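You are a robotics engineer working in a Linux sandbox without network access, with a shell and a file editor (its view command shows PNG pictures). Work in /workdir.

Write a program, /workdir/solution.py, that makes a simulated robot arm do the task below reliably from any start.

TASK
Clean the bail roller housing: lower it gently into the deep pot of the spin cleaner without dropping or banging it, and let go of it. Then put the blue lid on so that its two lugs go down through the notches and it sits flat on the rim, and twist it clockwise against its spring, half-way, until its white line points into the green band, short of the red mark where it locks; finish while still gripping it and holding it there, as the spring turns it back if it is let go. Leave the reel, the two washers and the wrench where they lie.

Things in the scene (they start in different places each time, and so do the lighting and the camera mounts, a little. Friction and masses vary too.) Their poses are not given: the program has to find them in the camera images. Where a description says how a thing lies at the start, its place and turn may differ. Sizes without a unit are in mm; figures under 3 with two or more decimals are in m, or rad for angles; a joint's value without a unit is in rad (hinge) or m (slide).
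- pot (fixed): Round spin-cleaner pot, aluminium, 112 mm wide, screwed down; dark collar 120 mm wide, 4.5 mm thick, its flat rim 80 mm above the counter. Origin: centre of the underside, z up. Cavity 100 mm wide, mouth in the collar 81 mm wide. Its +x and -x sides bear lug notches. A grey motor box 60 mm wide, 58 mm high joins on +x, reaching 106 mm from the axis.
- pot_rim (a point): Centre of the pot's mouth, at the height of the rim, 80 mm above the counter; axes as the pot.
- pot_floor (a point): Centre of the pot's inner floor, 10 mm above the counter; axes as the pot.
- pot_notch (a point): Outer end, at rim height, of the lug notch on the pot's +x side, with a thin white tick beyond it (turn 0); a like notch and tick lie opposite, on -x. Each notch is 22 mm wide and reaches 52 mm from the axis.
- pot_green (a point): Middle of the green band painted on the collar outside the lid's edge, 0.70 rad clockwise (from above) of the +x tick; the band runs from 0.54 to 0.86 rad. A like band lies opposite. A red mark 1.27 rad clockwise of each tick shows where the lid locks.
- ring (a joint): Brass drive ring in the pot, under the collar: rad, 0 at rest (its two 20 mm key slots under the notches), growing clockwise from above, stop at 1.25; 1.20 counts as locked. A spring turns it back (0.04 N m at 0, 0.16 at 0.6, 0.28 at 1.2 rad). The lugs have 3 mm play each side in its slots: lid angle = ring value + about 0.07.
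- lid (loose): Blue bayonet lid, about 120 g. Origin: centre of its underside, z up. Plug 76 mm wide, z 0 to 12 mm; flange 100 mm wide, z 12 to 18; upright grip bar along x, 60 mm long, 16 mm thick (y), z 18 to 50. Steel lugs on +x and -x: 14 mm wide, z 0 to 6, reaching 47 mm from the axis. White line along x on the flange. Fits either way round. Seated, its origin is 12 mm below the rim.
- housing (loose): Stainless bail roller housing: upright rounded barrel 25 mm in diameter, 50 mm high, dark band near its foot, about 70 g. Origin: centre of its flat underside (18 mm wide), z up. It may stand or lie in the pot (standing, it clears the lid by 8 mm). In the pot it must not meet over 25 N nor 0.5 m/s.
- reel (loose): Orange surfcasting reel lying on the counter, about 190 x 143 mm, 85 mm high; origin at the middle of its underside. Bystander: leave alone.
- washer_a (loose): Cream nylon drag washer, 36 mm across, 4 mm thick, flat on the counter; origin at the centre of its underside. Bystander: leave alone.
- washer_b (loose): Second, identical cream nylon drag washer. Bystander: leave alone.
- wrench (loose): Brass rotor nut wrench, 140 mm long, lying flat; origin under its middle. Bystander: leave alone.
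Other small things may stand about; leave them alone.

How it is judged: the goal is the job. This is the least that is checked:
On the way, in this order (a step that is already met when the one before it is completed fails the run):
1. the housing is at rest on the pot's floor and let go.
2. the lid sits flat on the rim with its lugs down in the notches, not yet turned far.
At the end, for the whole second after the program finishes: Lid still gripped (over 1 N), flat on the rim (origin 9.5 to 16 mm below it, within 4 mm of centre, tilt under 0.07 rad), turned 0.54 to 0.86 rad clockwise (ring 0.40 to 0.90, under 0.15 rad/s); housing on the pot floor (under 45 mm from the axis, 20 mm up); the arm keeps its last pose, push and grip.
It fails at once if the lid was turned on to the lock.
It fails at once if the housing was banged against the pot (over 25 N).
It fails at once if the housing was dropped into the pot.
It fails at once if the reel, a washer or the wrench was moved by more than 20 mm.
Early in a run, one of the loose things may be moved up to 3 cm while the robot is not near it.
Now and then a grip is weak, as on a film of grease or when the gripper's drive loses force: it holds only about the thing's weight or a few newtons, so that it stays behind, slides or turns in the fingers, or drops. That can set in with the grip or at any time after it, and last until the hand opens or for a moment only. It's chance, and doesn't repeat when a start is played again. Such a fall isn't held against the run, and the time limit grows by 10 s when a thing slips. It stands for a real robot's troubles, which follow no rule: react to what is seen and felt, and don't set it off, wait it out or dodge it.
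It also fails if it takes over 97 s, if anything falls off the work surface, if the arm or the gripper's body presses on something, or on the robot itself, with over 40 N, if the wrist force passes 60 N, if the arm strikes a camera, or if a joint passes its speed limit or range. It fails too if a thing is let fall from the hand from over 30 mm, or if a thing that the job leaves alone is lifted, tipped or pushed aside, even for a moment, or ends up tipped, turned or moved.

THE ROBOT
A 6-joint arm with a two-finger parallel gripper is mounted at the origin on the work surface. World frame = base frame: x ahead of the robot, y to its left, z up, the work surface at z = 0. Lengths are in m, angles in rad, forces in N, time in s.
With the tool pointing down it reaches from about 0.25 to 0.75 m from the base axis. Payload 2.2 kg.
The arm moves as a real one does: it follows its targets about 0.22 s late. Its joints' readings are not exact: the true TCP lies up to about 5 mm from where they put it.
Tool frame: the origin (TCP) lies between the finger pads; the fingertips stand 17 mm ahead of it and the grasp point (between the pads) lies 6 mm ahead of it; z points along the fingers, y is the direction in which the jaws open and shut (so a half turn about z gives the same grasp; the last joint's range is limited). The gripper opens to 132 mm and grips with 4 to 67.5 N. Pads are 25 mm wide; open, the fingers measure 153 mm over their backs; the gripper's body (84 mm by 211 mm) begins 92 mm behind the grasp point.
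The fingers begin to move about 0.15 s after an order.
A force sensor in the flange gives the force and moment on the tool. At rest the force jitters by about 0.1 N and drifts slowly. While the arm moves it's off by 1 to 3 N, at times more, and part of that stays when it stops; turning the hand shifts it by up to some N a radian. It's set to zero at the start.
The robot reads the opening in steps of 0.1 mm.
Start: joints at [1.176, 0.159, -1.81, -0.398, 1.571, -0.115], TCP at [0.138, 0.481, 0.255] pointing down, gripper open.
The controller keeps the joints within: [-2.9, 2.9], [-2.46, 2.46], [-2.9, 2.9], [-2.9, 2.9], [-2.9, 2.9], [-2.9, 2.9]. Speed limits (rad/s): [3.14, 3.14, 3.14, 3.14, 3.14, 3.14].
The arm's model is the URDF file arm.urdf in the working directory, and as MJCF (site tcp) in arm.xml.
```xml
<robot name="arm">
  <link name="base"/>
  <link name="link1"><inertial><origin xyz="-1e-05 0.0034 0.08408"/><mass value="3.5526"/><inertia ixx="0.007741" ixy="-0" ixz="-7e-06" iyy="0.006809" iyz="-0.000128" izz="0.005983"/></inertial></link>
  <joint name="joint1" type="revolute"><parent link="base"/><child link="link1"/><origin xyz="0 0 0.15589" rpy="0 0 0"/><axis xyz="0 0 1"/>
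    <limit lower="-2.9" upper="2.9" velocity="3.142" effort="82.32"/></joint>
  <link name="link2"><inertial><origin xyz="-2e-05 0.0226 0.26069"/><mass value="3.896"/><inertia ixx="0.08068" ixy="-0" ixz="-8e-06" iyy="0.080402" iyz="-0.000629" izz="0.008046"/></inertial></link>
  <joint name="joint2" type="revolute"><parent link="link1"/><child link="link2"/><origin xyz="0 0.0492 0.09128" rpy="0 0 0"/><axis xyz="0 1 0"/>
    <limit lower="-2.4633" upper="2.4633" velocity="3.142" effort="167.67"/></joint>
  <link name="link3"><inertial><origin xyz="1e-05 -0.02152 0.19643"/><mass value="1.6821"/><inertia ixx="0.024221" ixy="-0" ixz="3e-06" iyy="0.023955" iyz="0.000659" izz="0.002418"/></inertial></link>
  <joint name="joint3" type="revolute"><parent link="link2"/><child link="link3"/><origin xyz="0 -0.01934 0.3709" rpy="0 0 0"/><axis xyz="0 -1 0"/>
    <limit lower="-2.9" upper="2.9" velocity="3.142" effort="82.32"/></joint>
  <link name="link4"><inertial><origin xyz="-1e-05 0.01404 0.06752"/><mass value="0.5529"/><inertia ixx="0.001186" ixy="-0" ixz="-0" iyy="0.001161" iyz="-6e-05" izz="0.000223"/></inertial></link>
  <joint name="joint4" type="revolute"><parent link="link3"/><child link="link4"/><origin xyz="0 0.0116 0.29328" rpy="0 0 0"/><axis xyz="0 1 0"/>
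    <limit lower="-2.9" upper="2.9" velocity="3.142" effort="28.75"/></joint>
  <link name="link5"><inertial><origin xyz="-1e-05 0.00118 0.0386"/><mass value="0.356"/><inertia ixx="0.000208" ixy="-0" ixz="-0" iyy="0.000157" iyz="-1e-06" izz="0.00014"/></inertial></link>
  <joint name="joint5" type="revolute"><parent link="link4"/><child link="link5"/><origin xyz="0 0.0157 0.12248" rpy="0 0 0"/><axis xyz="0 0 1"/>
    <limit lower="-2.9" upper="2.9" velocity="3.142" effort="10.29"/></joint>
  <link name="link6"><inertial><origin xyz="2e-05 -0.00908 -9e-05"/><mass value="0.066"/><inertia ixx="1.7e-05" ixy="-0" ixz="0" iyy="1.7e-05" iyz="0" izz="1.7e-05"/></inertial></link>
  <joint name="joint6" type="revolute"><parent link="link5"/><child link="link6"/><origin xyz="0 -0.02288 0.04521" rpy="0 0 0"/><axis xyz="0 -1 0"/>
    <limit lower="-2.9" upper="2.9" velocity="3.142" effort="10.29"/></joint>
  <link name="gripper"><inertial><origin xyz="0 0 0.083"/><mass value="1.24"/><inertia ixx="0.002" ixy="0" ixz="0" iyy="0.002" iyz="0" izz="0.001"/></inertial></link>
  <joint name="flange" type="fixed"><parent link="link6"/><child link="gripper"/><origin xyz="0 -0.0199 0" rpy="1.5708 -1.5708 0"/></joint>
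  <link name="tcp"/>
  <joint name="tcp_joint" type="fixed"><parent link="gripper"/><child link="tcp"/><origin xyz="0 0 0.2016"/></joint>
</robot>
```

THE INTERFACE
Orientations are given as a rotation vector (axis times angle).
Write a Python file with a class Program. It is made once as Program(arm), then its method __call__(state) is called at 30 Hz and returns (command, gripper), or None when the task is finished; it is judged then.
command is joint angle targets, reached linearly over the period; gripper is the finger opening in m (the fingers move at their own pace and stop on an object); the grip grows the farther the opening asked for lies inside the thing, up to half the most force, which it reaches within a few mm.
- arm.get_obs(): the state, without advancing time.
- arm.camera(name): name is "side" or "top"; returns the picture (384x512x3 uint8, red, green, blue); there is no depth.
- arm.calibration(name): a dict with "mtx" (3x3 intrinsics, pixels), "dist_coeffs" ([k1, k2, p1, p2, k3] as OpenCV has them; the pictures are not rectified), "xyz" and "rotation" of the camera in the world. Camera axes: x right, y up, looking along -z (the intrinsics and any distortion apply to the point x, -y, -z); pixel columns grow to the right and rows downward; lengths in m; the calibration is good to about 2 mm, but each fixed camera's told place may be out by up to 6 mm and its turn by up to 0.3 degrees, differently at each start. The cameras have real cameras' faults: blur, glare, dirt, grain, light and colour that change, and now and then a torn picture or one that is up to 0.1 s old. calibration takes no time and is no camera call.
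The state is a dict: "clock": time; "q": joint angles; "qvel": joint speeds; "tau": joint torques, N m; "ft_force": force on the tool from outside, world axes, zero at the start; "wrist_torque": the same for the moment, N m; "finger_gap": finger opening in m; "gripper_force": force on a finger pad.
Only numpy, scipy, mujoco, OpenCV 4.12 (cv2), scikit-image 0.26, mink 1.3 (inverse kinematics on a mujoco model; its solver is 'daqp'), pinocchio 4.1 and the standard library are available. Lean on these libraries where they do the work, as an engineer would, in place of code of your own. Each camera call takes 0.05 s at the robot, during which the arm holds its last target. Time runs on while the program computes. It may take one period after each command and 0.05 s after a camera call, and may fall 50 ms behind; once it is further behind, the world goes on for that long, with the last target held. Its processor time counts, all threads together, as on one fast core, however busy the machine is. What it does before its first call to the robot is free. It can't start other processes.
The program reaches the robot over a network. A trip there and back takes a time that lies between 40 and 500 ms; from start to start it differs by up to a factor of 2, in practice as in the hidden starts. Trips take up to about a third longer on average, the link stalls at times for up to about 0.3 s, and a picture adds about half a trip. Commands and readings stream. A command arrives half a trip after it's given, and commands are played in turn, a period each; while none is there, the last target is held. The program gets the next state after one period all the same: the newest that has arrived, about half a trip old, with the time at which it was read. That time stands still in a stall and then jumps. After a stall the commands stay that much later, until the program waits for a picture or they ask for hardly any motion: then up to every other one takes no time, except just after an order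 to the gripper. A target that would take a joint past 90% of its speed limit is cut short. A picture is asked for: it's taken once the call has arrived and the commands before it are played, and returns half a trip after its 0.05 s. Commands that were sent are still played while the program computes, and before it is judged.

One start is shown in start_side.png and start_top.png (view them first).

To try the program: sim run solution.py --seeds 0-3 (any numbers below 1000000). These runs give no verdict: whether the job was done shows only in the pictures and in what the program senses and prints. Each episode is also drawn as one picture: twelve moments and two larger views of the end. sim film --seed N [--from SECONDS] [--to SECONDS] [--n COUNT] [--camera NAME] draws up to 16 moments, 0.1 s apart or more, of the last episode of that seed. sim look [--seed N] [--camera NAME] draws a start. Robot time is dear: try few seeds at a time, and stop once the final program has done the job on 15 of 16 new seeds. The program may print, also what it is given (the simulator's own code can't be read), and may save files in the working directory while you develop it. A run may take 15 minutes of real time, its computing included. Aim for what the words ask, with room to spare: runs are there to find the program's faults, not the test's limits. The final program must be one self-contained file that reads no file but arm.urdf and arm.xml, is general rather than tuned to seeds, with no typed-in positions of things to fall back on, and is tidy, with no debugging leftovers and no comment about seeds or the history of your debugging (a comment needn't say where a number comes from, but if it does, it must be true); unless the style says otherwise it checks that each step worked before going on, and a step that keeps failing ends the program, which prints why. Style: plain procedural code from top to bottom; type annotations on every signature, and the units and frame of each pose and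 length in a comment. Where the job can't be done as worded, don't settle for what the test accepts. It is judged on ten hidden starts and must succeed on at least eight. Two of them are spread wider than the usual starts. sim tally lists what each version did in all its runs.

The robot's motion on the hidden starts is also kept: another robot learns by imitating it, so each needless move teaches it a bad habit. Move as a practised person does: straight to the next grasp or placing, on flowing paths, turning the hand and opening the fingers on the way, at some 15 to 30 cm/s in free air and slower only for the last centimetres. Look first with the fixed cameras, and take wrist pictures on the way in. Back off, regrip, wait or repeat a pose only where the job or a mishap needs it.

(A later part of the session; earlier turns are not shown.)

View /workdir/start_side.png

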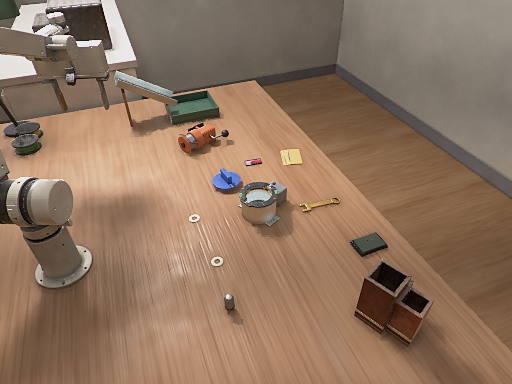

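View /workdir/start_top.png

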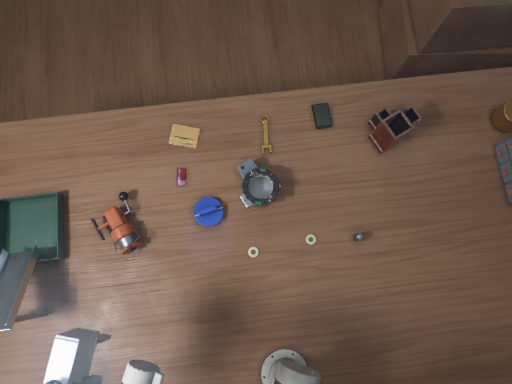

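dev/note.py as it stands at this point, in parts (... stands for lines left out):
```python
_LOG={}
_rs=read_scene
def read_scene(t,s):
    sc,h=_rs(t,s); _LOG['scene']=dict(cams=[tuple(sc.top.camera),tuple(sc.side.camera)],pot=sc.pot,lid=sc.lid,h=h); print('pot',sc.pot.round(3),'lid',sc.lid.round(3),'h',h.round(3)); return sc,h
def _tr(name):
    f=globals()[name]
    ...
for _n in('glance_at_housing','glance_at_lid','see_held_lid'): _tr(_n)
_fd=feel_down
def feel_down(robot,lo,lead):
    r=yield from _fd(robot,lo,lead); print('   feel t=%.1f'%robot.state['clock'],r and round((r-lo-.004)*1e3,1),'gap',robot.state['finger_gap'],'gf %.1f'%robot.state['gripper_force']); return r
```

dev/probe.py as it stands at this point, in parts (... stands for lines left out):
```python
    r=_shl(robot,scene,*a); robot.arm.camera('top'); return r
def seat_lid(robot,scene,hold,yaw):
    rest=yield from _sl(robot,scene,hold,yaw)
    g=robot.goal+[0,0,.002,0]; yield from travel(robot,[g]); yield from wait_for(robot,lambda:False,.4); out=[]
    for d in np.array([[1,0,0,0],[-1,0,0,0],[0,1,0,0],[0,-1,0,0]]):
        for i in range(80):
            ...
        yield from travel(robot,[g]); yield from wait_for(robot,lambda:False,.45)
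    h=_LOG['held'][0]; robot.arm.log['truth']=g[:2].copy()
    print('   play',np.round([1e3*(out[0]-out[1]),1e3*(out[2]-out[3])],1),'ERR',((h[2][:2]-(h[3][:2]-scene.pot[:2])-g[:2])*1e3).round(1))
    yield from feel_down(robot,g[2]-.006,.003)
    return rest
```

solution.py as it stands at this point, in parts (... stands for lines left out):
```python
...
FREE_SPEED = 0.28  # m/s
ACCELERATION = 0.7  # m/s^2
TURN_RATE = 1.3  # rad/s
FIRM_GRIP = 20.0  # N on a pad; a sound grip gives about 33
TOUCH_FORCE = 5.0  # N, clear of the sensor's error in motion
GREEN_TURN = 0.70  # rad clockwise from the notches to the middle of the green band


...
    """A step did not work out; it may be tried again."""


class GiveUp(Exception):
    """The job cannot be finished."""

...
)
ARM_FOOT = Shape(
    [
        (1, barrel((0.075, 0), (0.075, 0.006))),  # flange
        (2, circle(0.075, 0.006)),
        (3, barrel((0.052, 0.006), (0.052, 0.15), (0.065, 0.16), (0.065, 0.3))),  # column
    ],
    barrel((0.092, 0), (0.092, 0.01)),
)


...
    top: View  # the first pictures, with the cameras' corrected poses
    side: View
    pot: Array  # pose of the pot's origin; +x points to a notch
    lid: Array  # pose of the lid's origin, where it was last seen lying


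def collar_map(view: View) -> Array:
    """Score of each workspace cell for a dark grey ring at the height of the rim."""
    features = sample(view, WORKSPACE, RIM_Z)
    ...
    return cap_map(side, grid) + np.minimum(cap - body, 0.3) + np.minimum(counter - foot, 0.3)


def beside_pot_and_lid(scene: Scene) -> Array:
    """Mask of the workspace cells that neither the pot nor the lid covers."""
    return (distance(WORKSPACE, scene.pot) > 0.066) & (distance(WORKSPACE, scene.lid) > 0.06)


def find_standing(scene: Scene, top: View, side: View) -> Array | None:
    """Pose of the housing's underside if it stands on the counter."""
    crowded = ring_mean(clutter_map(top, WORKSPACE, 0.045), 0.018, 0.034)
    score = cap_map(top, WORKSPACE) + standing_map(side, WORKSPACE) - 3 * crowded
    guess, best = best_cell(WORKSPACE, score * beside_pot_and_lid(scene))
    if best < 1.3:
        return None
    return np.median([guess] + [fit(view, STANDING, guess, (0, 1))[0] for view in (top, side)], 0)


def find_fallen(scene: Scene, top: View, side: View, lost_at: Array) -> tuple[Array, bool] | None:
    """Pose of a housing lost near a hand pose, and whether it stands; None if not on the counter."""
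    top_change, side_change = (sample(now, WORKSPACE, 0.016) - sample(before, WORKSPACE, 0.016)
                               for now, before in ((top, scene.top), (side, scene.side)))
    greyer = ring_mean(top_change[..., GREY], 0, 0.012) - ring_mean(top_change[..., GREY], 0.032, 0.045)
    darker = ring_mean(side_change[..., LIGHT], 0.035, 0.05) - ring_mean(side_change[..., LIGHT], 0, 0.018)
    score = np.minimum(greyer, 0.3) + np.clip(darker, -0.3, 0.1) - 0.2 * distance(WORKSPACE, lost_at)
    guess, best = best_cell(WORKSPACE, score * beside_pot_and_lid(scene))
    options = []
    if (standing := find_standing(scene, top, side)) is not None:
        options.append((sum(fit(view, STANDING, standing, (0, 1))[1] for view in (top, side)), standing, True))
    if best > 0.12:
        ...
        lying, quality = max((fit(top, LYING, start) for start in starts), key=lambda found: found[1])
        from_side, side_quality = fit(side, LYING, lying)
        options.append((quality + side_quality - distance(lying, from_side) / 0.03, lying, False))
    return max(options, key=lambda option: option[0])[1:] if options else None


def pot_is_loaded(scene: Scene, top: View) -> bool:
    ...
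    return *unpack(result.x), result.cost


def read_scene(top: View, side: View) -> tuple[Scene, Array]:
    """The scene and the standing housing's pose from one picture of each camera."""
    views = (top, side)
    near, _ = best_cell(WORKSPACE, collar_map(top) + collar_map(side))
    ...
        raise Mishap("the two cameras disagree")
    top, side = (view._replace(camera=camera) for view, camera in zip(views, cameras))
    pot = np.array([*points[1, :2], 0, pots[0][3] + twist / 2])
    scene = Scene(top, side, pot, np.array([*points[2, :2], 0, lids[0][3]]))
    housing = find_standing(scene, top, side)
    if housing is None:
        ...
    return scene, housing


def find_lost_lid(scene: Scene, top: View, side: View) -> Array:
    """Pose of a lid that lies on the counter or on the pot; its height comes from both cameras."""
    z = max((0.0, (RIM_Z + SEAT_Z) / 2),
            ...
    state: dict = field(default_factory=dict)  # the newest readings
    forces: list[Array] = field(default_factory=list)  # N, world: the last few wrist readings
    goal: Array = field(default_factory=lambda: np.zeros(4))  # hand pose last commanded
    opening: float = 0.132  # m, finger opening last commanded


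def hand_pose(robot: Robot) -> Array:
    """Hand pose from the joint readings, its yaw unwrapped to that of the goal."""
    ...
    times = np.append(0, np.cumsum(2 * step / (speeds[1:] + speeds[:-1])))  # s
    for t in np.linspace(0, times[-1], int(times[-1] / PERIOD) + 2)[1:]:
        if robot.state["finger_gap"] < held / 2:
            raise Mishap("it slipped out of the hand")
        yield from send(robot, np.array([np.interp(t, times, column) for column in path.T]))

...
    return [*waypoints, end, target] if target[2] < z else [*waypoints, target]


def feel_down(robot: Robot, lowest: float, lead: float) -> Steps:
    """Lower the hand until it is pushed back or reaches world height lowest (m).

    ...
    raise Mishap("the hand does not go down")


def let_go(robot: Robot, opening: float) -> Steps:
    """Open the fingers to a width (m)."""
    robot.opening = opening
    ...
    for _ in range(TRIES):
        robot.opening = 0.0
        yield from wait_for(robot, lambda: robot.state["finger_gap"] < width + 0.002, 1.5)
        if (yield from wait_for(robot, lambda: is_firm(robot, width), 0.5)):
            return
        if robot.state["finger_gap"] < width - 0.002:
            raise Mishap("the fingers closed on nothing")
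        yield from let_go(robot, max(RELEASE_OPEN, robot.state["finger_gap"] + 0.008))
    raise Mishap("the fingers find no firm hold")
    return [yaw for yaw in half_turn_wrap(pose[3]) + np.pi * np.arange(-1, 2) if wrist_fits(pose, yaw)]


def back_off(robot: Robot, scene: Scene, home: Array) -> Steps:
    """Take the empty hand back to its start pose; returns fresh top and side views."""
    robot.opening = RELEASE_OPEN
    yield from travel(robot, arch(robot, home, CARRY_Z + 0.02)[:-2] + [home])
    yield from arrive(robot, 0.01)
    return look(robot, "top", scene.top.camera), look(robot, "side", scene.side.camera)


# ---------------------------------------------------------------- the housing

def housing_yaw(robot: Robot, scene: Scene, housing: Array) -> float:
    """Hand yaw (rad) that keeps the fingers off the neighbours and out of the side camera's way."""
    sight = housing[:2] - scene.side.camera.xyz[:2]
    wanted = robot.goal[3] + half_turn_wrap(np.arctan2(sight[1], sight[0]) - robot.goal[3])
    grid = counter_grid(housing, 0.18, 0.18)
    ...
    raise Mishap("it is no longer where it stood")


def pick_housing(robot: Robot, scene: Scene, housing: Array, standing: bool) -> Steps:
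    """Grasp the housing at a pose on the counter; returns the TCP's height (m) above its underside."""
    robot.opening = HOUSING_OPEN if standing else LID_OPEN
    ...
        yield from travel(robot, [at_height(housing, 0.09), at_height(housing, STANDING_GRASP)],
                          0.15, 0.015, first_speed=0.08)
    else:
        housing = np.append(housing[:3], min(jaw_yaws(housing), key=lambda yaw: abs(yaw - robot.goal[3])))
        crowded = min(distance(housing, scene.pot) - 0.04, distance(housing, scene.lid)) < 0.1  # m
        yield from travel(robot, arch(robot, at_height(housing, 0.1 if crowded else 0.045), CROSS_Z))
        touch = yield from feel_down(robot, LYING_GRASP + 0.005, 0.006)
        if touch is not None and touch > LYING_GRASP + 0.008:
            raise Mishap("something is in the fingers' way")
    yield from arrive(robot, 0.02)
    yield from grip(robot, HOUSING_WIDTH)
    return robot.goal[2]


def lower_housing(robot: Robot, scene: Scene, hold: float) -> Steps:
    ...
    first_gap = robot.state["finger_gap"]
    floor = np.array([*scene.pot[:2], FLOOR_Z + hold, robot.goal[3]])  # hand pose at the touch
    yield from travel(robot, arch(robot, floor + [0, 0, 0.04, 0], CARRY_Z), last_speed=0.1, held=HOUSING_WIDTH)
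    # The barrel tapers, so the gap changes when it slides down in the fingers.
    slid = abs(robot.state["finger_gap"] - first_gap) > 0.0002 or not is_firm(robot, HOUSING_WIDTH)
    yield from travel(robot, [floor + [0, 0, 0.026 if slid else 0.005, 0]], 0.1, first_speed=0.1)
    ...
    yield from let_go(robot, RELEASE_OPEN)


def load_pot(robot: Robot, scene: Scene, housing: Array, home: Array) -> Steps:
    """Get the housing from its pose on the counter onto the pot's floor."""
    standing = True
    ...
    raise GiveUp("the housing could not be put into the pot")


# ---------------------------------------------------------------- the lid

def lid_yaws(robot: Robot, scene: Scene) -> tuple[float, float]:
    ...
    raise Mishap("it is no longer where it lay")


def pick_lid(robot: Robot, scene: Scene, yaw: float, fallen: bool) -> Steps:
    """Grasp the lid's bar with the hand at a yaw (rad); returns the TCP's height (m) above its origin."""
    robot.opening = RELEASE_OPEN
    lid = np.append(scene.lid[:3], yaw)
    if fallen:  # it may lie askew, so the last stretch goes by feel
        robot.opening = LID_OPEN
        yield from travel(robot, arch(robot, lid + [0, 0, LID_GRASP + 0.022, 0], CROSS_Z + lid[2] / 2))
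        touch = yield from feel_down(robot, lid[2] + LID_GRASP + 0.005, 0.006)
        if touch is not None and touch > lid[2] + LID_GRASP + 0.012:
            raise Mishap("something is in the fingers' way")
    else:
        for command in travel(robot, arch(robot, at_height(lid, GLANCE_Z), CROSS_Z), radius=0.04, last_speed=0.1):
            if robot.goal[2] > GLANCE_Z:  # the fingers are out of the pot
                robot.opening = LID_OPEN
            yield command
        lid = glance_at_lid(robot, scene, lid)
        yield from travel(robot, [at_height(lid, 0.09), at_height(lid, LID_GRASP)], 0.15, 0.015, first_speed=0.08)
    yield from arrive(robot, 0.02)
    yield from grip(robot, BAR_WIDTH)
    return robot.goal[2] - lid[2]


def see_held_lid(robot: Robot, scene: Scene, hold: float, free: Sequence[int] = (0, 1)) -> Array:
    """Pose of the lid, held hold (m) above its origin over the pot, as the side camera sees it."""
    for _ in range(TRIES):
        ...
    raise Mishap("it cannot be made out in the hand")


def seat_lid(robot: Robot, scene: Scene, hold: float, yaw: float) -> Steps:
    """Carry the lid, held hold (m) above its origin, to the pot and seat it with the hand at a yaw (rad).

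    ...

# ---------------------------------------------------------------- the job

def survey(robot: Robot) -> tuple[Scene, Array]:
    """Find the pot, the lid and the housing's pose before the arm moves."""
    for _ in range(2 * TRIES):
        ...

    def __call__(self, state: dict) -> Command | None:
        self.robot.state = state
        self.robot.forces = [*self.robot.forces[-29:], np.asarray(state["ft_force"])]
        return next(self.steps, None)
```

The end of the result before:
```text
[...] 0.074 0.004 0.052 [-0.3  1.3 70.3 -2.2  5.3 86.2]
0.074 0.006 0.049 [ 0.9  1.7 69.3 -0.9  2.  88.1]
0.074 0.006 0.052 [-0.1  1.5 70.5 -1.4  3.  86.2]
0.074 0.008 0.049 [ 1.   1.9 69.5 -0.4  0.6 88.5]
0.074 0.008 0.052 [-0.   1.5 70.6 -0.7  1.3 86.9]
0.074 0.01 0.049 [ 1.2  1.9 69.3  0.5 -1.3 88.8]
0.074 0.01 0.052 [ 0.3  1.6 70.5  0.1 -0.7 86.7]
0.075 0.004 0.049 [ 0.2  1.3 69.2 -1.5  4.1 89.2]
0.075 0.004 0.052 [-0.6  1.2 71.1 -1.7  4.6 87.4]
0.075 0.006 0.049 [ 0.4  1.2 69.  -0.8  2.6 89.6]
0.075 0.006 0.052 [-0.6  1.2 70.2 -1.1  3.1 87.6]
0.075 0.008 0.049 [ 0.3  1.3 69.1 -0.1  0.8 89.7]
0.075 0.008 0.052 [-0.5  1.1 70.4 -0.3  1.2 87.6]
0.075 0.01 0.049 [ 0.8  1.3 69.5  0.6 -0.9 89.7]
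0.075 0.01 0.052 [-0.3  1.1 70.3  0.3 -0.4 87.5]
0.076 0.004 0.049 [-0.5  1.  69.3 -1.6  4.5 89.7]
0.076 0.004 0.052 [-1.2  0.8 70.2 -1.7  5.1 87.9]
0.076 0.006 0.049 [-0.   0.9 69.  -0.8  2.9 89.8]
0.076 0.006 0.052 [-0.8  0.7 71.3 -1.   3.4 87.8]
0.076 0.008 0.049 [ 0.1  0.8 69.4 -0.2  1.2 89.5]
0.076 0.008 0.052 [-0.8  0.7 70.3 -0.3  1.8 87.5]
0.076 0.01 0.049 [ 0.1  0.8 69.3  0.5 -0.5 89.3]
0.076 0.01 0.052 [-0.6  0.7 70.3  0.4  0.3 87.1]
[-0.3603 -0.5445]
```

```bash
cd /workdir; cat > dev/ed1.py <<'E'
s=open('solution.py').read()
def rep(a,b):
    global s
    assert s.count(a)==1,(s.count(a),a); s=s.replace(a,b)
def block(start,end,new):
    global s
    a=s.index(start); b=s.index(end,a); s=s[:a]+new+s[b:]
block("        (1, barrel((0.075, 0)","    ],\n    barrel((0.092",'''        (1, barrel((0.0755, 0), (0.0755, 0.008))),  # flange
        (2, circle(0.0755, 0.008)),
        (3, barrel((0.049, 0.008), (0.049, 0.15))),  # column
        (4, barrel((0.055, 0.155), (0.06, 0.3))),  # shoulder
''')
rep('''FIRM_GRIP = 20.0  # N on a pad; a sound grip gives about 33
TOUCH_FORCE = 5.0  # N, clear of the sensor's error in motion
''','''FIRM_GRIP = 29.0  # N on a pad; a sound grip gives about 33
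TOUCH_FORCE = 4.0  # N, clear of the sensor's error in slow motion
FLANGE_TO_TCP = 0.2016  # m
''')
rep('''    opening: float = 0.132  # m, finger opening last commanded
''','''    opening: float = 0.132  # m, finger opening last commanded
    faltered: bool = False  # whether the grip has been weak at any time since it was taken
''')
block("def feel_down(","def let_go(",'''def feel_down(robot: Robot, expected: float, lead: float) -> Steps:
    """Lower the hand until it is pushed back; returns the TCP's world height (m) then.

    The goal runs about lead (m) below the measured hand, and 2 mm near the expected world
    height (m) of the touch, which bounds the force however late the readings are.
    Returns None if nothing is felt by 3 mm below that height.
    """
    rest = wrist_force(robot, 10)[2]  # N
    for _ in range(round(10 / PERIOD)):
        z = hand_pose(robot)[2]
        if wrist_force(robot)[2] - rest > TOUCH_FORCE:
            yield from send(robot, at_height(robot.goal, z))
            return z
        if z < expected - 0.003:
            return None
        wanted = max(z - lead, min(z - 0.002, expected - 0.001))
        step = np.clip(robot.goal[2] - wanted, 0.001 * PERIOD, 0.03 * PERIOD)  # m: 1 to 30 mm/s
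        yield from send(robot, at_height(robot.goal, robot.goal[2] - step))
    raise Mishap("the hand does not go down")


''')
rep('''lambda: is_firm(robot, width), 0.5)):
            return
''','''lambda: is_firm(robot, width), 0.5)):
            robot.faltered = False
            return
''')
rep('''    yield from travel(robot, arch(robot, home, CARRY_Z + 0.02)[:-2] + [home])
''','''    yield from travel(robot, arch(robot, home, CARRY_Z + 0.02))
''')
rep('''class GiveUp(''','''class Slip(Mishap):
    """The thing left the hand."""


class GiveUp(''')
rep('raise Mishap("it slipped out','raise Slip("it slipped out')
rep('''        touch = yield from feel_down(robot, LYING_GRASP + 0.005, 0.006)
        if touch is not None and touch > LYING_GRASP + 0.008:
            raise Mishap("something is in the fingers' way")
    yield from arrive(robot, 0.02)
    yield from grip(robot, HOUSING_WIDTH)
    return robot.goal[2]
''','''        yield from feel_into_place(robot, LYING_GRASP)
    yield from arrive(robot, 0.02)
    yield from grip(robot, HOUSING_WIDTH)
    return hand_pose(robot)[2]
''')
rep('''def let_go(''','''def feel_into_place(robot: Robot, z: float) -> Steps:
    """Lower the open hand to world height z (m) where the fingers might meet something."""
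    touch = yield from feel_down(robot, z + 0.005, 0.005)
    if touch is not None and touch > z + 0.012:
        raise Mishap("something is in the fingers' way")


def let_go(''')
block("    # The barrel tapers","def load_pot(",'''    doubt = 0.014 if robot.faltered else 0.004  # m, how much lower it may hang than it was taken
    if robot.state["finger_gap"] < first_gap - 0.0001:  # it has slid down to where the barrel tapers
        doubt = 0.014 if robot.state["finger_gap"] > first_gap - 0.0002 else 0.026
    yield from travel(robot, [floor + [0, 0, doubt, 0]], 0.1, first_speed=0.1)
    touch = yield from feel_down(robot, floor[2], 0.0025)
    if touch is None and not robot.faltered:  # in a weak grip it slides up in the fingers instead
        raise GiveUp("the pot's floor is not where it should be")
    yield from let_go(robot, RELEASE_OPEN)


''')
block("def load_pot(","# ---------------------------------------------------------------- the lid",'''def load_pot(robot: Robot, scene: Scene, home: Array) -> Steps:
    """Get the housing from the counter onto the pot's floor; home is the hand's start pose."""
    for _ in range(TRIES):
        try:
            hold = yield from pick_housing(robot, scene)
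            yield from lower_housing(robot, scene, hold)
            return
        except Mishap as mishap:
            print(f"Housing: {mishap}.")
            lost_at = hand_pose(robot)
            if isinstance(mishap, Slip) and scene.standing and stayed_behind(lost_at, scene.housing):
                continue
        top, side = yield from back_off(robot, scene, home)
        if distance(lost_at, scene.pot) < 0.12 and pot_is_loaded(scene, top):
            return
        scene.housing, scene.standing = find_fallen(scene, top, side, lost_at)
    raise GiveUp("the housing could not be put into the pot")


''')
rep('''def back_off(''','''def stayed_behind(hand: Array, thing: Array) -> bool:
    """Whether a thing lost at this hand pose had hardly left its pose on the counter."""
    return bool(thing[2] < 0.01 and hand[2] < 0.085 and distance(hand, thing) < 0.015)


def back_off(''')
rep('''    lid: Array  # pose of the lid's origin, where it was last seen lying
''','''    lid: Array  # pose of the lid's origin, where it was last seen lying
    housing: Array  # pose of the counter under the housing's middle; x is its axis if it lies
    standing: bool = True  # whether the housing is upright
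''')
rep('''lost_at: Array) -> tuple[Array, bool] | None:
    """Pose of a housing lost near a hand pose, and whether it stands; None if not on the counter."""''','''lost_at: Array) -> tuple[Array, bool]:
    """Pose on the counter of a housing lost near a hand pose, and whether it stands."""''')
rep('''    return max(options, key=lambda option: option[0])[1:] if options else None
''','''    if not options:
        raise GiveUp("the housing cannot be found")
    return max(options, key=lambda option: option[0])[1:]
''')
rep('''-> tuple[Scene, Array]:
    """The scene and the standing housing's pose from one''','''-> Scene:
    """The scene from one''')
block("    scene = Scene(top, side, pot,","def find_lost_lid(",'''    lid = np.array([*points[2, :2], 0, lids[0][3]])
    housing = find_standing(top, side, pot, lid)
    if housing is None:
        raise Mishap("the housing was not found")
    return Scene(top, side, pot, lid, housing)


''')
block("def beside_pot_and_lid(","    \"\"\"Pose of the housing's underside",'''def free_cells(pot: Array, lid: Array) -> Array:
    """Mask of the workspace cells that neither the pot nor the lid, at these poses, covers."""
    return (distance(WORKSPACE, pot) > 0.066) & (distance(WORKSPACE, lid) > 0.06)


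def find_standing(top: View, side: View, pot: Array, lid: Array) -> Array | None:
''')
s=s.replace("score * beside_pot_and_lid(scene))\n    if best < 1.3","score * free_cells(pot, lid))\n    if best < 1.3").replace("beside_pot_and_lid(scene)","free_cells(scene.pot, scene.lid)").replace("find_standing(scene, top, side))","find_standing(top, side, scene.pot, scene.lid))")
block("def pick_housing(","    else:\n        housing = np.append(housing[:3], min(",'''def pick_housing(robot: Robot, scene: Scene) -> Steps:
    """Grasp the housing on the counter; returns the TCP's height (m) above its underside."""
    housing = scene.housing
    robot.opening = HOUSING_OPEN if scene.standing else LID_OPEN
    if scene.standing:
        housing = np.append(housing[:3], housing_yaw(robot, scene))
        yield from travel(robot, arch(robot, at_height(housing, GLANCE_Z), CROSS_Z), last_speed=0.1)
        scene.housing = housing = glance_at_housing(robot, scene, housing)
        yield from dip_onto(robot, at_height(housing, STANDING_GRASP))
''')
rep('''def housing_yaw(robot: Robot, scene: Scene, housing: Array) -> float:
    """Hand yaw (rad) that keeps the fingers off the neighbours and out of the side camera's way."""
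''','''def housing_yaw(robot: Robot, scene: Scene) -> float:
    """Hand yaw (rad) that keeps the hand off the neighbours and out of the side camera's way."""
    housing = scene.housing
''')
rep('''def feel_down(''','''def dip_onto(robot: Robot, grasp: Array) -> Steps:
    """Go on from the last glance down to a hand pose, lining up before the fingers reach the thing."""
    yield from travel(robot, [at_height(grasp, 0.09), grasp], 0.15, 0.015, first_speed=0.08)


def feel_down(''')
block("def pick_lid(","def see_held_lid(",'''def pick_lid(robot: Robot, scene: Scene, yaw: float, fallen: bool) -> Steps:
    """Grasp the lid's bar with the hand at a yaw (rad); returns the TCP's height (m) above its origin."""
    lid = np.append(scene.lid[:3], yaw)
    if fallen:  # it may lie askew, so the last stretch goes by feel
        robot.opening = LID_OPEN
        yield from travel(robot, arch(robot, lid + [0, 0, LID_GRASP + 0.022, 0], CROSS_Z + lid[2] / 2))
        yield from feel_into_place(robot, lid[2] + LID_GRASP)
    else:
        for command in travel(robot, arch(robot, at_height(lid, GLANCE_Z), CROSS_Z), radius=0.04, last_speed=0.1):
            if robot.goal[2] > GLANCE_Z:  # the fingers are out of the pot
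                robot.opening = LID_OPEN
            yield command
        scene.lid = lid = glance_at_lid(robot, scene, lid)
        yield from dip_onto(robot, at_height(lid, LID_GRASP))
    yield from arrive(robot, 0.02)
    yield from grip(robot, BAR_WIDTH)
    return hand_pose(robot)[2] - lid[2]


''')
block("def seat_lid(","class Program",'''def contact_point(force: Array, moment: Array, hold: float) -> Array:
    """World offset (x, y in m) from the hand's axis of a push on the lid's underside.

    force (N) and moment (N m) are the wrist's, in world axes; the lid is held hold (m) above its origin.
    """
    depth = FLANGE_TO_TCP + hold
    return np.array([-moment[1] - depth * force[0], moment[0] - depth * force[1]]) / max(force[2], 1.0)


def retake_seated_lid(robot: Robot, z: float) -> Steps:
    """Let the lid settle in its seat and grip it again with the TCP at world height z (m)."""
    yield from let_go(robot, RELEASE_OPEN)
    yield from travel(robot, [at_height(robot.goal, z)], 0.05)
    yield from arrive(robot, 0.002)
    yield from grip(robot, BAR_WIDTH)


def seat_lid(robot: Robot, scene: Scene, hold: float, yaw: float) -> Steps:
    """Carry the lid, held hold (m) above its origin, to the pot and seat it with the hand at a yaw (rad).

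    Returns the wrist force (N, world) read in free air just before.
    """
    hover = np.array([*scene.pot[:2], LID_HOVER_Z + hold, yaw])
    yield from travel(robot, arch(robot, hover, LID_CARRY_Z + hold), held=BAR_WIDTH)
    yield from arrive(robot, 0.003)
    miss = see_held_lid(robot, scene, hold)[:2] - scene.pot[:2]  # m, world
    rest, rest_moment = wrist_force(robot), robot.state["wrist_torque"]
    sight = (scene.pot[:2] - scene.side.camera.xyz[:2]) / distance(scene.pot, scene.side.camera.xyz)
    sagged = robot.faltered or miss @ sight < -0.006  # a lid that hangs low looks nearer the camera
    start_z = robot.goal[2] - 0.002 if sagged else RIM_Z + hold + 0.003  # m, world
    misjudged = 0.0  # m along the line of sight, the direction in which the camera is least sure
    for _ in range(TRIES):
        over = np.array([*(hand_pose(robot)[:2] - miss - misjudged * sight), start_z, yaw])
        yield from travel(robot, [over + [0, 0, 0.002, 0], over], 0.06, held=BAR_WIDTH)
        touch = yield from feel_down(robot, SEAT_Z + hold, 0.004)
        if robot.state["finger_gap"] < BAR_WIDTH / 2:
            raise Slip("it slipped out of the hand")
        if touch is not None and not robot.faltered and abs(touch - SEAT_Z - hold) < 0.002:
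            return rest
        hand_z = hand_pose(robot)[2]  # m, world
        if distance(see_held_lid(robot, scene, hand_z - SEAT_Z), scene.pot) < 0.005:
            print("Lid: it has shifted in the fingers; taking it afresh in its seat.")
            yield from retake_seated_lid(robot, SEAT_Z + LID_GRASP)
            return rest
        print("Lid: it has caught on the rim; lining it up again.")
        if sagged or robot.faltered:
            hold = hand_z - RIM_Z
        else:
            contact = contact_point(robot.state["ft_force"] - rest, robot.state["wrist_torque"] - rest_moment, hold)
            misjudged += 0.002 * np.clip(contact @ sight / 0.015, -1, 1)
        start_z = RIM_Z + hold + 0.002
        yield from travel(robot, [at_height(robot.goal, max(hand_z, start_z) + 0.003)], 0.06, held=BAR_WIDTH)
        yield from arrive(robot, 0.0015)
        miss = see_held_lid(robot, scene, hold)[:2] - scene.pot[:2]
    raise Mishap("it does not go into the notches")


def turn_seated_lid(robot: Robot, yaw: float, rest: Array, widest: float = np.inf) -> Steps:
    """Turn the hand to a yaw (rad), yielding to the pot; stops early if the gap passes widest (m).

    rest is the wrist force (N, world) in free air.
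    """
    start = robot.goal.copy()
    play = np.array([0.005, 0.005, 0.001])  # m, world: how far the hand may yield
    count = round((0.4 + 1.5 * abs(yaw - start[3])) / PERIOD)
    for u in np.arange(1, count + 1) / count:
        if robot.state["finger_gap"] > widest:
            return
        push = wrist_force(robot) - rest - [0, 0, TOUCH_FORCE]  # N, beyond a light press on the rim
        give = 0.0002 * PERIOD * (push - np.clip(push, -4, 4))  # m: 0.2 mm/s per N beyond 4 N
        position = np.clip(robot.goal[:3] + give, start[:3] - play, start[:3] + play)
        yield from send(robot, np.append(position, start[3] + (yaw - start[3]) * u * u * (3 - 2 * u)))


def twist_lid(robot: Robot, scene: Scene, rest: Array) -> Steps:
    """Twist the seated lid into the green band and check it; rest is the force (N, world) in free air."""
    notch_yaw = robot.goal[3]  # rad
    for _ in range(TRIES):
        yield from turn_seated_lid(robot, notch_yaw - GREEN_TURN, rest, BAR_WIDTH + 0.004)
        yield from arrive(robot, 0.005)
        if is_firm(robot, BAR_WIDTH):
            lid = see_held_lid(robot, scene, hand_pose(robot)[2] - SEAT_Z, (0, 1, 3))
            turn = -half_turn_wrap(lid[3] - scene.pot[3])  # rad, clockwise
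            if distance(lid, scene.pot) > 0.008 or abs(turn - GREEN_TURN) > 0.16:
                yield from turn_seated_lid(robot, notch_yaw, rest)
                raise Mishap("it is not seated in the green band")
            if is_firm(robot, BAR_WIDTH):
                return
        print("Lid: the grip is weak; easing the spring and taking it afresh.")
        yield from turn_seated_lid(robot, notch_yaw, rest)
        yield from retake_seated_lid(robot, SEAT_Z + LID_GRASP)
    raise GiveUp("the grip on the lid stays too weak to hold the spring")


def close_pot(robot: Robot, scene: Scene, home: Array) -> Steps:
    """Get the lid onto the pot and twist it half-way; home is the hand's start pose."""
    fallen = False
    for _ in range(TRIES):
        try:
            if fallen:
                scene.lid = find_lost_lid(scene, *(yield from back_off(robot, scene, home)))
            take_yaw, seat_yaw = lid_yaws(robot, scene)
            hold = yield from pick_lid(robot, scene, take_yaw, fallen)
            rest = yield from seat_lid(robot, scene, hold, seat_yaw)
            yield from twist_lid(robot, scene, rest)
            return
        except Mishap as mishap:
            print(f"Lid: {mishap}.")
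            fallen = not (isinstance(mishap, Slip) and stayed_behind(hand_pose(robot), scene.lid))
        if robot.opening == 0 and robot.state["finger_gap"] > BAR_WIDTH / 2:  # still held: set it down
            yield from feel_down(robot, SEAT_Z + LID_GRASP, 0.003)
            yield from let_go(robot, RELEASE_OPEN)
    raise GiveUp("the lid could not be put on")


# ---------------------------------------------------------------- the job

def survey(robot: Robot) -> Scene:
    """Find the pot, the lid and the housing before the arm moves."""
    for _ in range(2 * TRIES):
        try:
            return read_scene(*(look(robot, name, told_camera(robot.arm, name)) for name in ("top", "side")))
        except Mishap as mishap:
            reason = str(mishap)
    raise GiveUp(reason)


def job(robot: Robot) -> Steps:
    """The whole task; ends with the lid still held."""
    robot.solver.update(robot.state["q"])
    robot.goal = home = hand_pose(robot)
    try:
        scene = survey(robot)
        yield from load_pot(robot, scene, home)
        yield from close_pot(robot, scene, home)
    except (GiveUp, Mishap) as reason:
        print(f"Giving up: {reason}.")
    else:
        print("Done: the housing is in the pot and the lid is held in the green band.")


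''')
rep('''        return next(self.steps''','''        self.robot.faltered |= state["gripper_force"] < FIRM_GRIP
        return next(self.steps''')
rep("[*self.robot.forces[-29:]","[*self.robot.forces[-9:]")
open('solution.py','w').write(s)
E
python dev/ed1.py; sed -i 's/sc,h=_rs(t,s);/sc=_rs(t,s); h=sc.housing;/; s/return sc,h/return sc/; s/round((r-lo-.004)/round((r-lo)/; s/^_LOG={}/_LOG={}; np.set_printoptions(suppress=True)/' dev/note.py
sed -i 's/feel_down(robot,g\[2\]-.006,.003)/feel_down(robot,g[2]-.002,.003)/; s/robot.goal+\[0,0,.002,0\]/robot.goal+[0,0,.003,0]/' dev/probe.py
cat solution.py dev/note.py dev/probe.py dev/wrap.py > exp3.py; sim run exp3.py --seeds 4-9
```

```text
seed 4: ran (31.95 s, 0.37 s of it while the program computed)
  peaks (forces smoothed over 0.04 s; joint_speed as a share of its limit): {'wrist_N': 26.9, 'joint_speed': 0.28}
  printed:
    pot [ 0.605 -0.095  0.     0.435] lid [0.581 0.284 0.    1.115] h [ 0.638 -0.296  0.     0.   ]
       glance_at_housing t=4.9 [-7.08 14.66  0.    0.  ]
    log 9
       feel t=9.8 -0.2 gap 0.0237 gf 33.8
       glance_at_lid t=12.5 [0. 0. 0. 0.]
       see_held_lid t=16.6 [ 2.13 -0.74 98.01  0.  ]
       feel t=19.5 -0.0 gap 0.015899999999999997 gf 33.6
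       play [5.4 5.4] ERR [ 0.1 -0.7]
       feel t=28.6 -0.7 gap 0.015899999999999997 gf 33.6
       see_held_lid t=30.4 [ 0.92 -0.89 68.01 -0.67]
    Done: the housing is in the pot and the lid is held in the green band.
seed 5: ran (36.1 s, 0.33 s of it while the program computed)
  peaks (forces smoothed over 0.04 s; joint_speed as a share of its limit): {'wrist_N': 11.01, 'joint_speed': 0.42}
  printed:
    pot [ 0.665 -0.028  0.    -0.222] lid [0.372 0.287 0.    2.313] h [ 0.414 -0.14   0.     0.   ]
       glance_at_housing t=4.0 [ 17.84 -11.28   0.     0.  ]
    log 10
       feel t=10.3 0.7 gap 0.023549999999999998 gf 33.8
       glance_at_lid t=13.9 [0. 0. 0. 0.]
       see_held_lid t=18.3 [-4.66 -1.02 98.15  0.  ]
       feel t=19.9 12.5 gap 0.015899999999999997 gf 33.7
       see_held_lid t=20.1 [ 9.37 11.53 67.89 -0.  ]
    Lid: it has caught on the rim; lining it up again.
       see_held_lid t=21.9 [-1.16  0.46 79.84  0.  ]
       feel t=24.2 0.7 gap 0.015899999999999997 gf 33.7
       play [4.5 5.5] ERR [-1.4 -2.4]
       feel t=32.7 -0.7 gap 0.015899999999999997 gf 33.7
       see_held_lid t=34.5 [ 2.38  1.04 67.98 -0.7 ]
    Done: the housing is in the pot and the lid is held in the green band.
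seed 6: ran (32.79 s, 0.33 s of it while the program computed)
  peaks (forces smoothed over 0.04 s; joint_speed as a share of its limit): {'wrist_N': 17.27, 'joint_speed': 0.35}
  printed:
    pot [ 0.467  0.069  0.    -0.121] lid [0.671 0.151 0.    1.083] h [ 0.503 -0.314  0.     0.   ]
       glance_at_housing t=4.6 [0. 0. 0. 0.]
    log 11
       feel t=10.0 -0.4 gap 0.0237 gf 33.8
       glance_at_lid t=12.2 [0. 0. 0. 0.]
       see_held_lid t=16.1 [ 0.39  0.87 97.96  0.  ]
       feel t=19.0 -0.4 gap 0.015899999999999997 gf 33.7
       play [2.8 5.4] ERR [ 0.2 -2.7]
       feel t=29.5 -0.9 gap 0.015899999999999997 gf 33.7
       see_held_lid t=31.2 [ 0.83  0.12 68.03 -0.69]
    Done: the housing is in the pot and the lid is held in the green band.
seed 7: ran (29.64 s, 0.33 s of it while the program computed)
  peaks (forces smoothed over 0.04 s; joint_speed as a share of its limit): {'wrist_N': 13.58, 'joint_speed': 0.43}
  printed:
    pot [ 0.496 -0.008  0.    -0.264] lid [ 0.556 -0.165  0.     1.463] h [0.457 0.154 0.    0.   ]
       glance_at_housing t=3.0 [0. 0. 0. 0.]
    Housing: it slipped out of the hand.
       glance_at_housing t=5.3 [-5.24 -0.29  0.    0.  ]
    log 12
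       feel t=9.7 0.1 gap 0.0237 gf 33.8
       glance_at_lid t=11.8 [22.96  8.38  0.   -0.03]
       see_held_lid t=15.7 [-1.64 -1.81 98.14  0.01]
       feel t=18.2 -0.0 gap 0.015899999999999997 gf 33.8
       play [4.9 5.5] ERR [ 0.4 -0.7]
       feel t=26.4 -0.6 gap 0.015899999999999997 gf 33.7
       see_held_lid t=28.1 [ 1.62 -0.43 68.04 -0.7 ]
    Done: the housing is in the pot and the lid is held in the green band.
seed 8: ran (33.74 s, 0.4 s of it while the program computed)
  peaks (forces smoothed over 0.04 s; joint_speed as a share of its limit): {'wrist_N': 15.5, 'joint_speed': 0.37}
  printed:
    pot [0.448 0.165 0.    0.272] lid [0.681 0.145 0.    1.984] h [ 0.455 -0.199  0.     0.   ]
       glance_at_housing t=4.2 [17.37  5.06  0.    0.  ]
    log 14
       feel t=9.4 -0.1 gap 0.0237 gf 33.8
       glance_at_lid t=11.8 [0. 0. 0. 0.]
       see_held_lid t=16.0 [ 6.55 -3.32 97.89  0.  ]
       feel t=18.8 -0.3 gap 0.015899999999999997 gf 33.7
       play [4.3 5.4] ERR [-1.2 -0.7]
       feel t=30.5 -0.8 gap 0.015899999999999997 gf 33.7
       see_held_lid t=32.2 [-0.13 -0.1  68.09 -0.67]
    Done: the housing is in the pot and the lid is held in the green band.
seed 9: ran (34.19 s, 0.33 s of it while the program computed)
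  peaks (forces smoothed over 0.04 s; joint_speed as a share of its limit): {'wrist_N': 11.77, 'joint_speed': 0.41}
  printed:
    pot [0.629 0.041 0.    0.273] lid [0.455 0.208 0.    2.906] h [ 0.347 -0.339  0.     0.   ]
       glance_at_housing t=4.5 [-10.18  20.36   0.     0.  ]
    log 13
       feel t=10.2 0.5 gap 0.0237 gf 33.8
       glance_at_lid t=13.1 [0. 0. 0. 0.]
       see_held_lid t=16.8 [-2.   -1.6  98.13  0.  ]
       feel t=19.7 0.6 gap 0.015899999999999997 gf 33.7
       play [4.4 5.4] ERR [-0.1 -1.7]
       feel t=30.7 -0.7 gap 0.015899999999999997 gf 33.7
       see_held_lid t=32.6 [ 1.53 -1.16 68.   -0.71]
    Done: the housing is in the pot and the lid is held in the green band.
seed 4 drawn, picture: /workdir/pics/film_27_4.png
seed 5 drawn, picture: /workdir/pics/film_27_5.png
seed 6 drawn, picture: /workdir/pics/film_27_6.png
seed 7 drawn, picture: /workdir/pics/film_27_7.png
seed 8 drawn, picture: /workdir/pics/film_27_8.png
seed 9 drawn, picture: /workdir/pics/film_27_9.png
6 run
```

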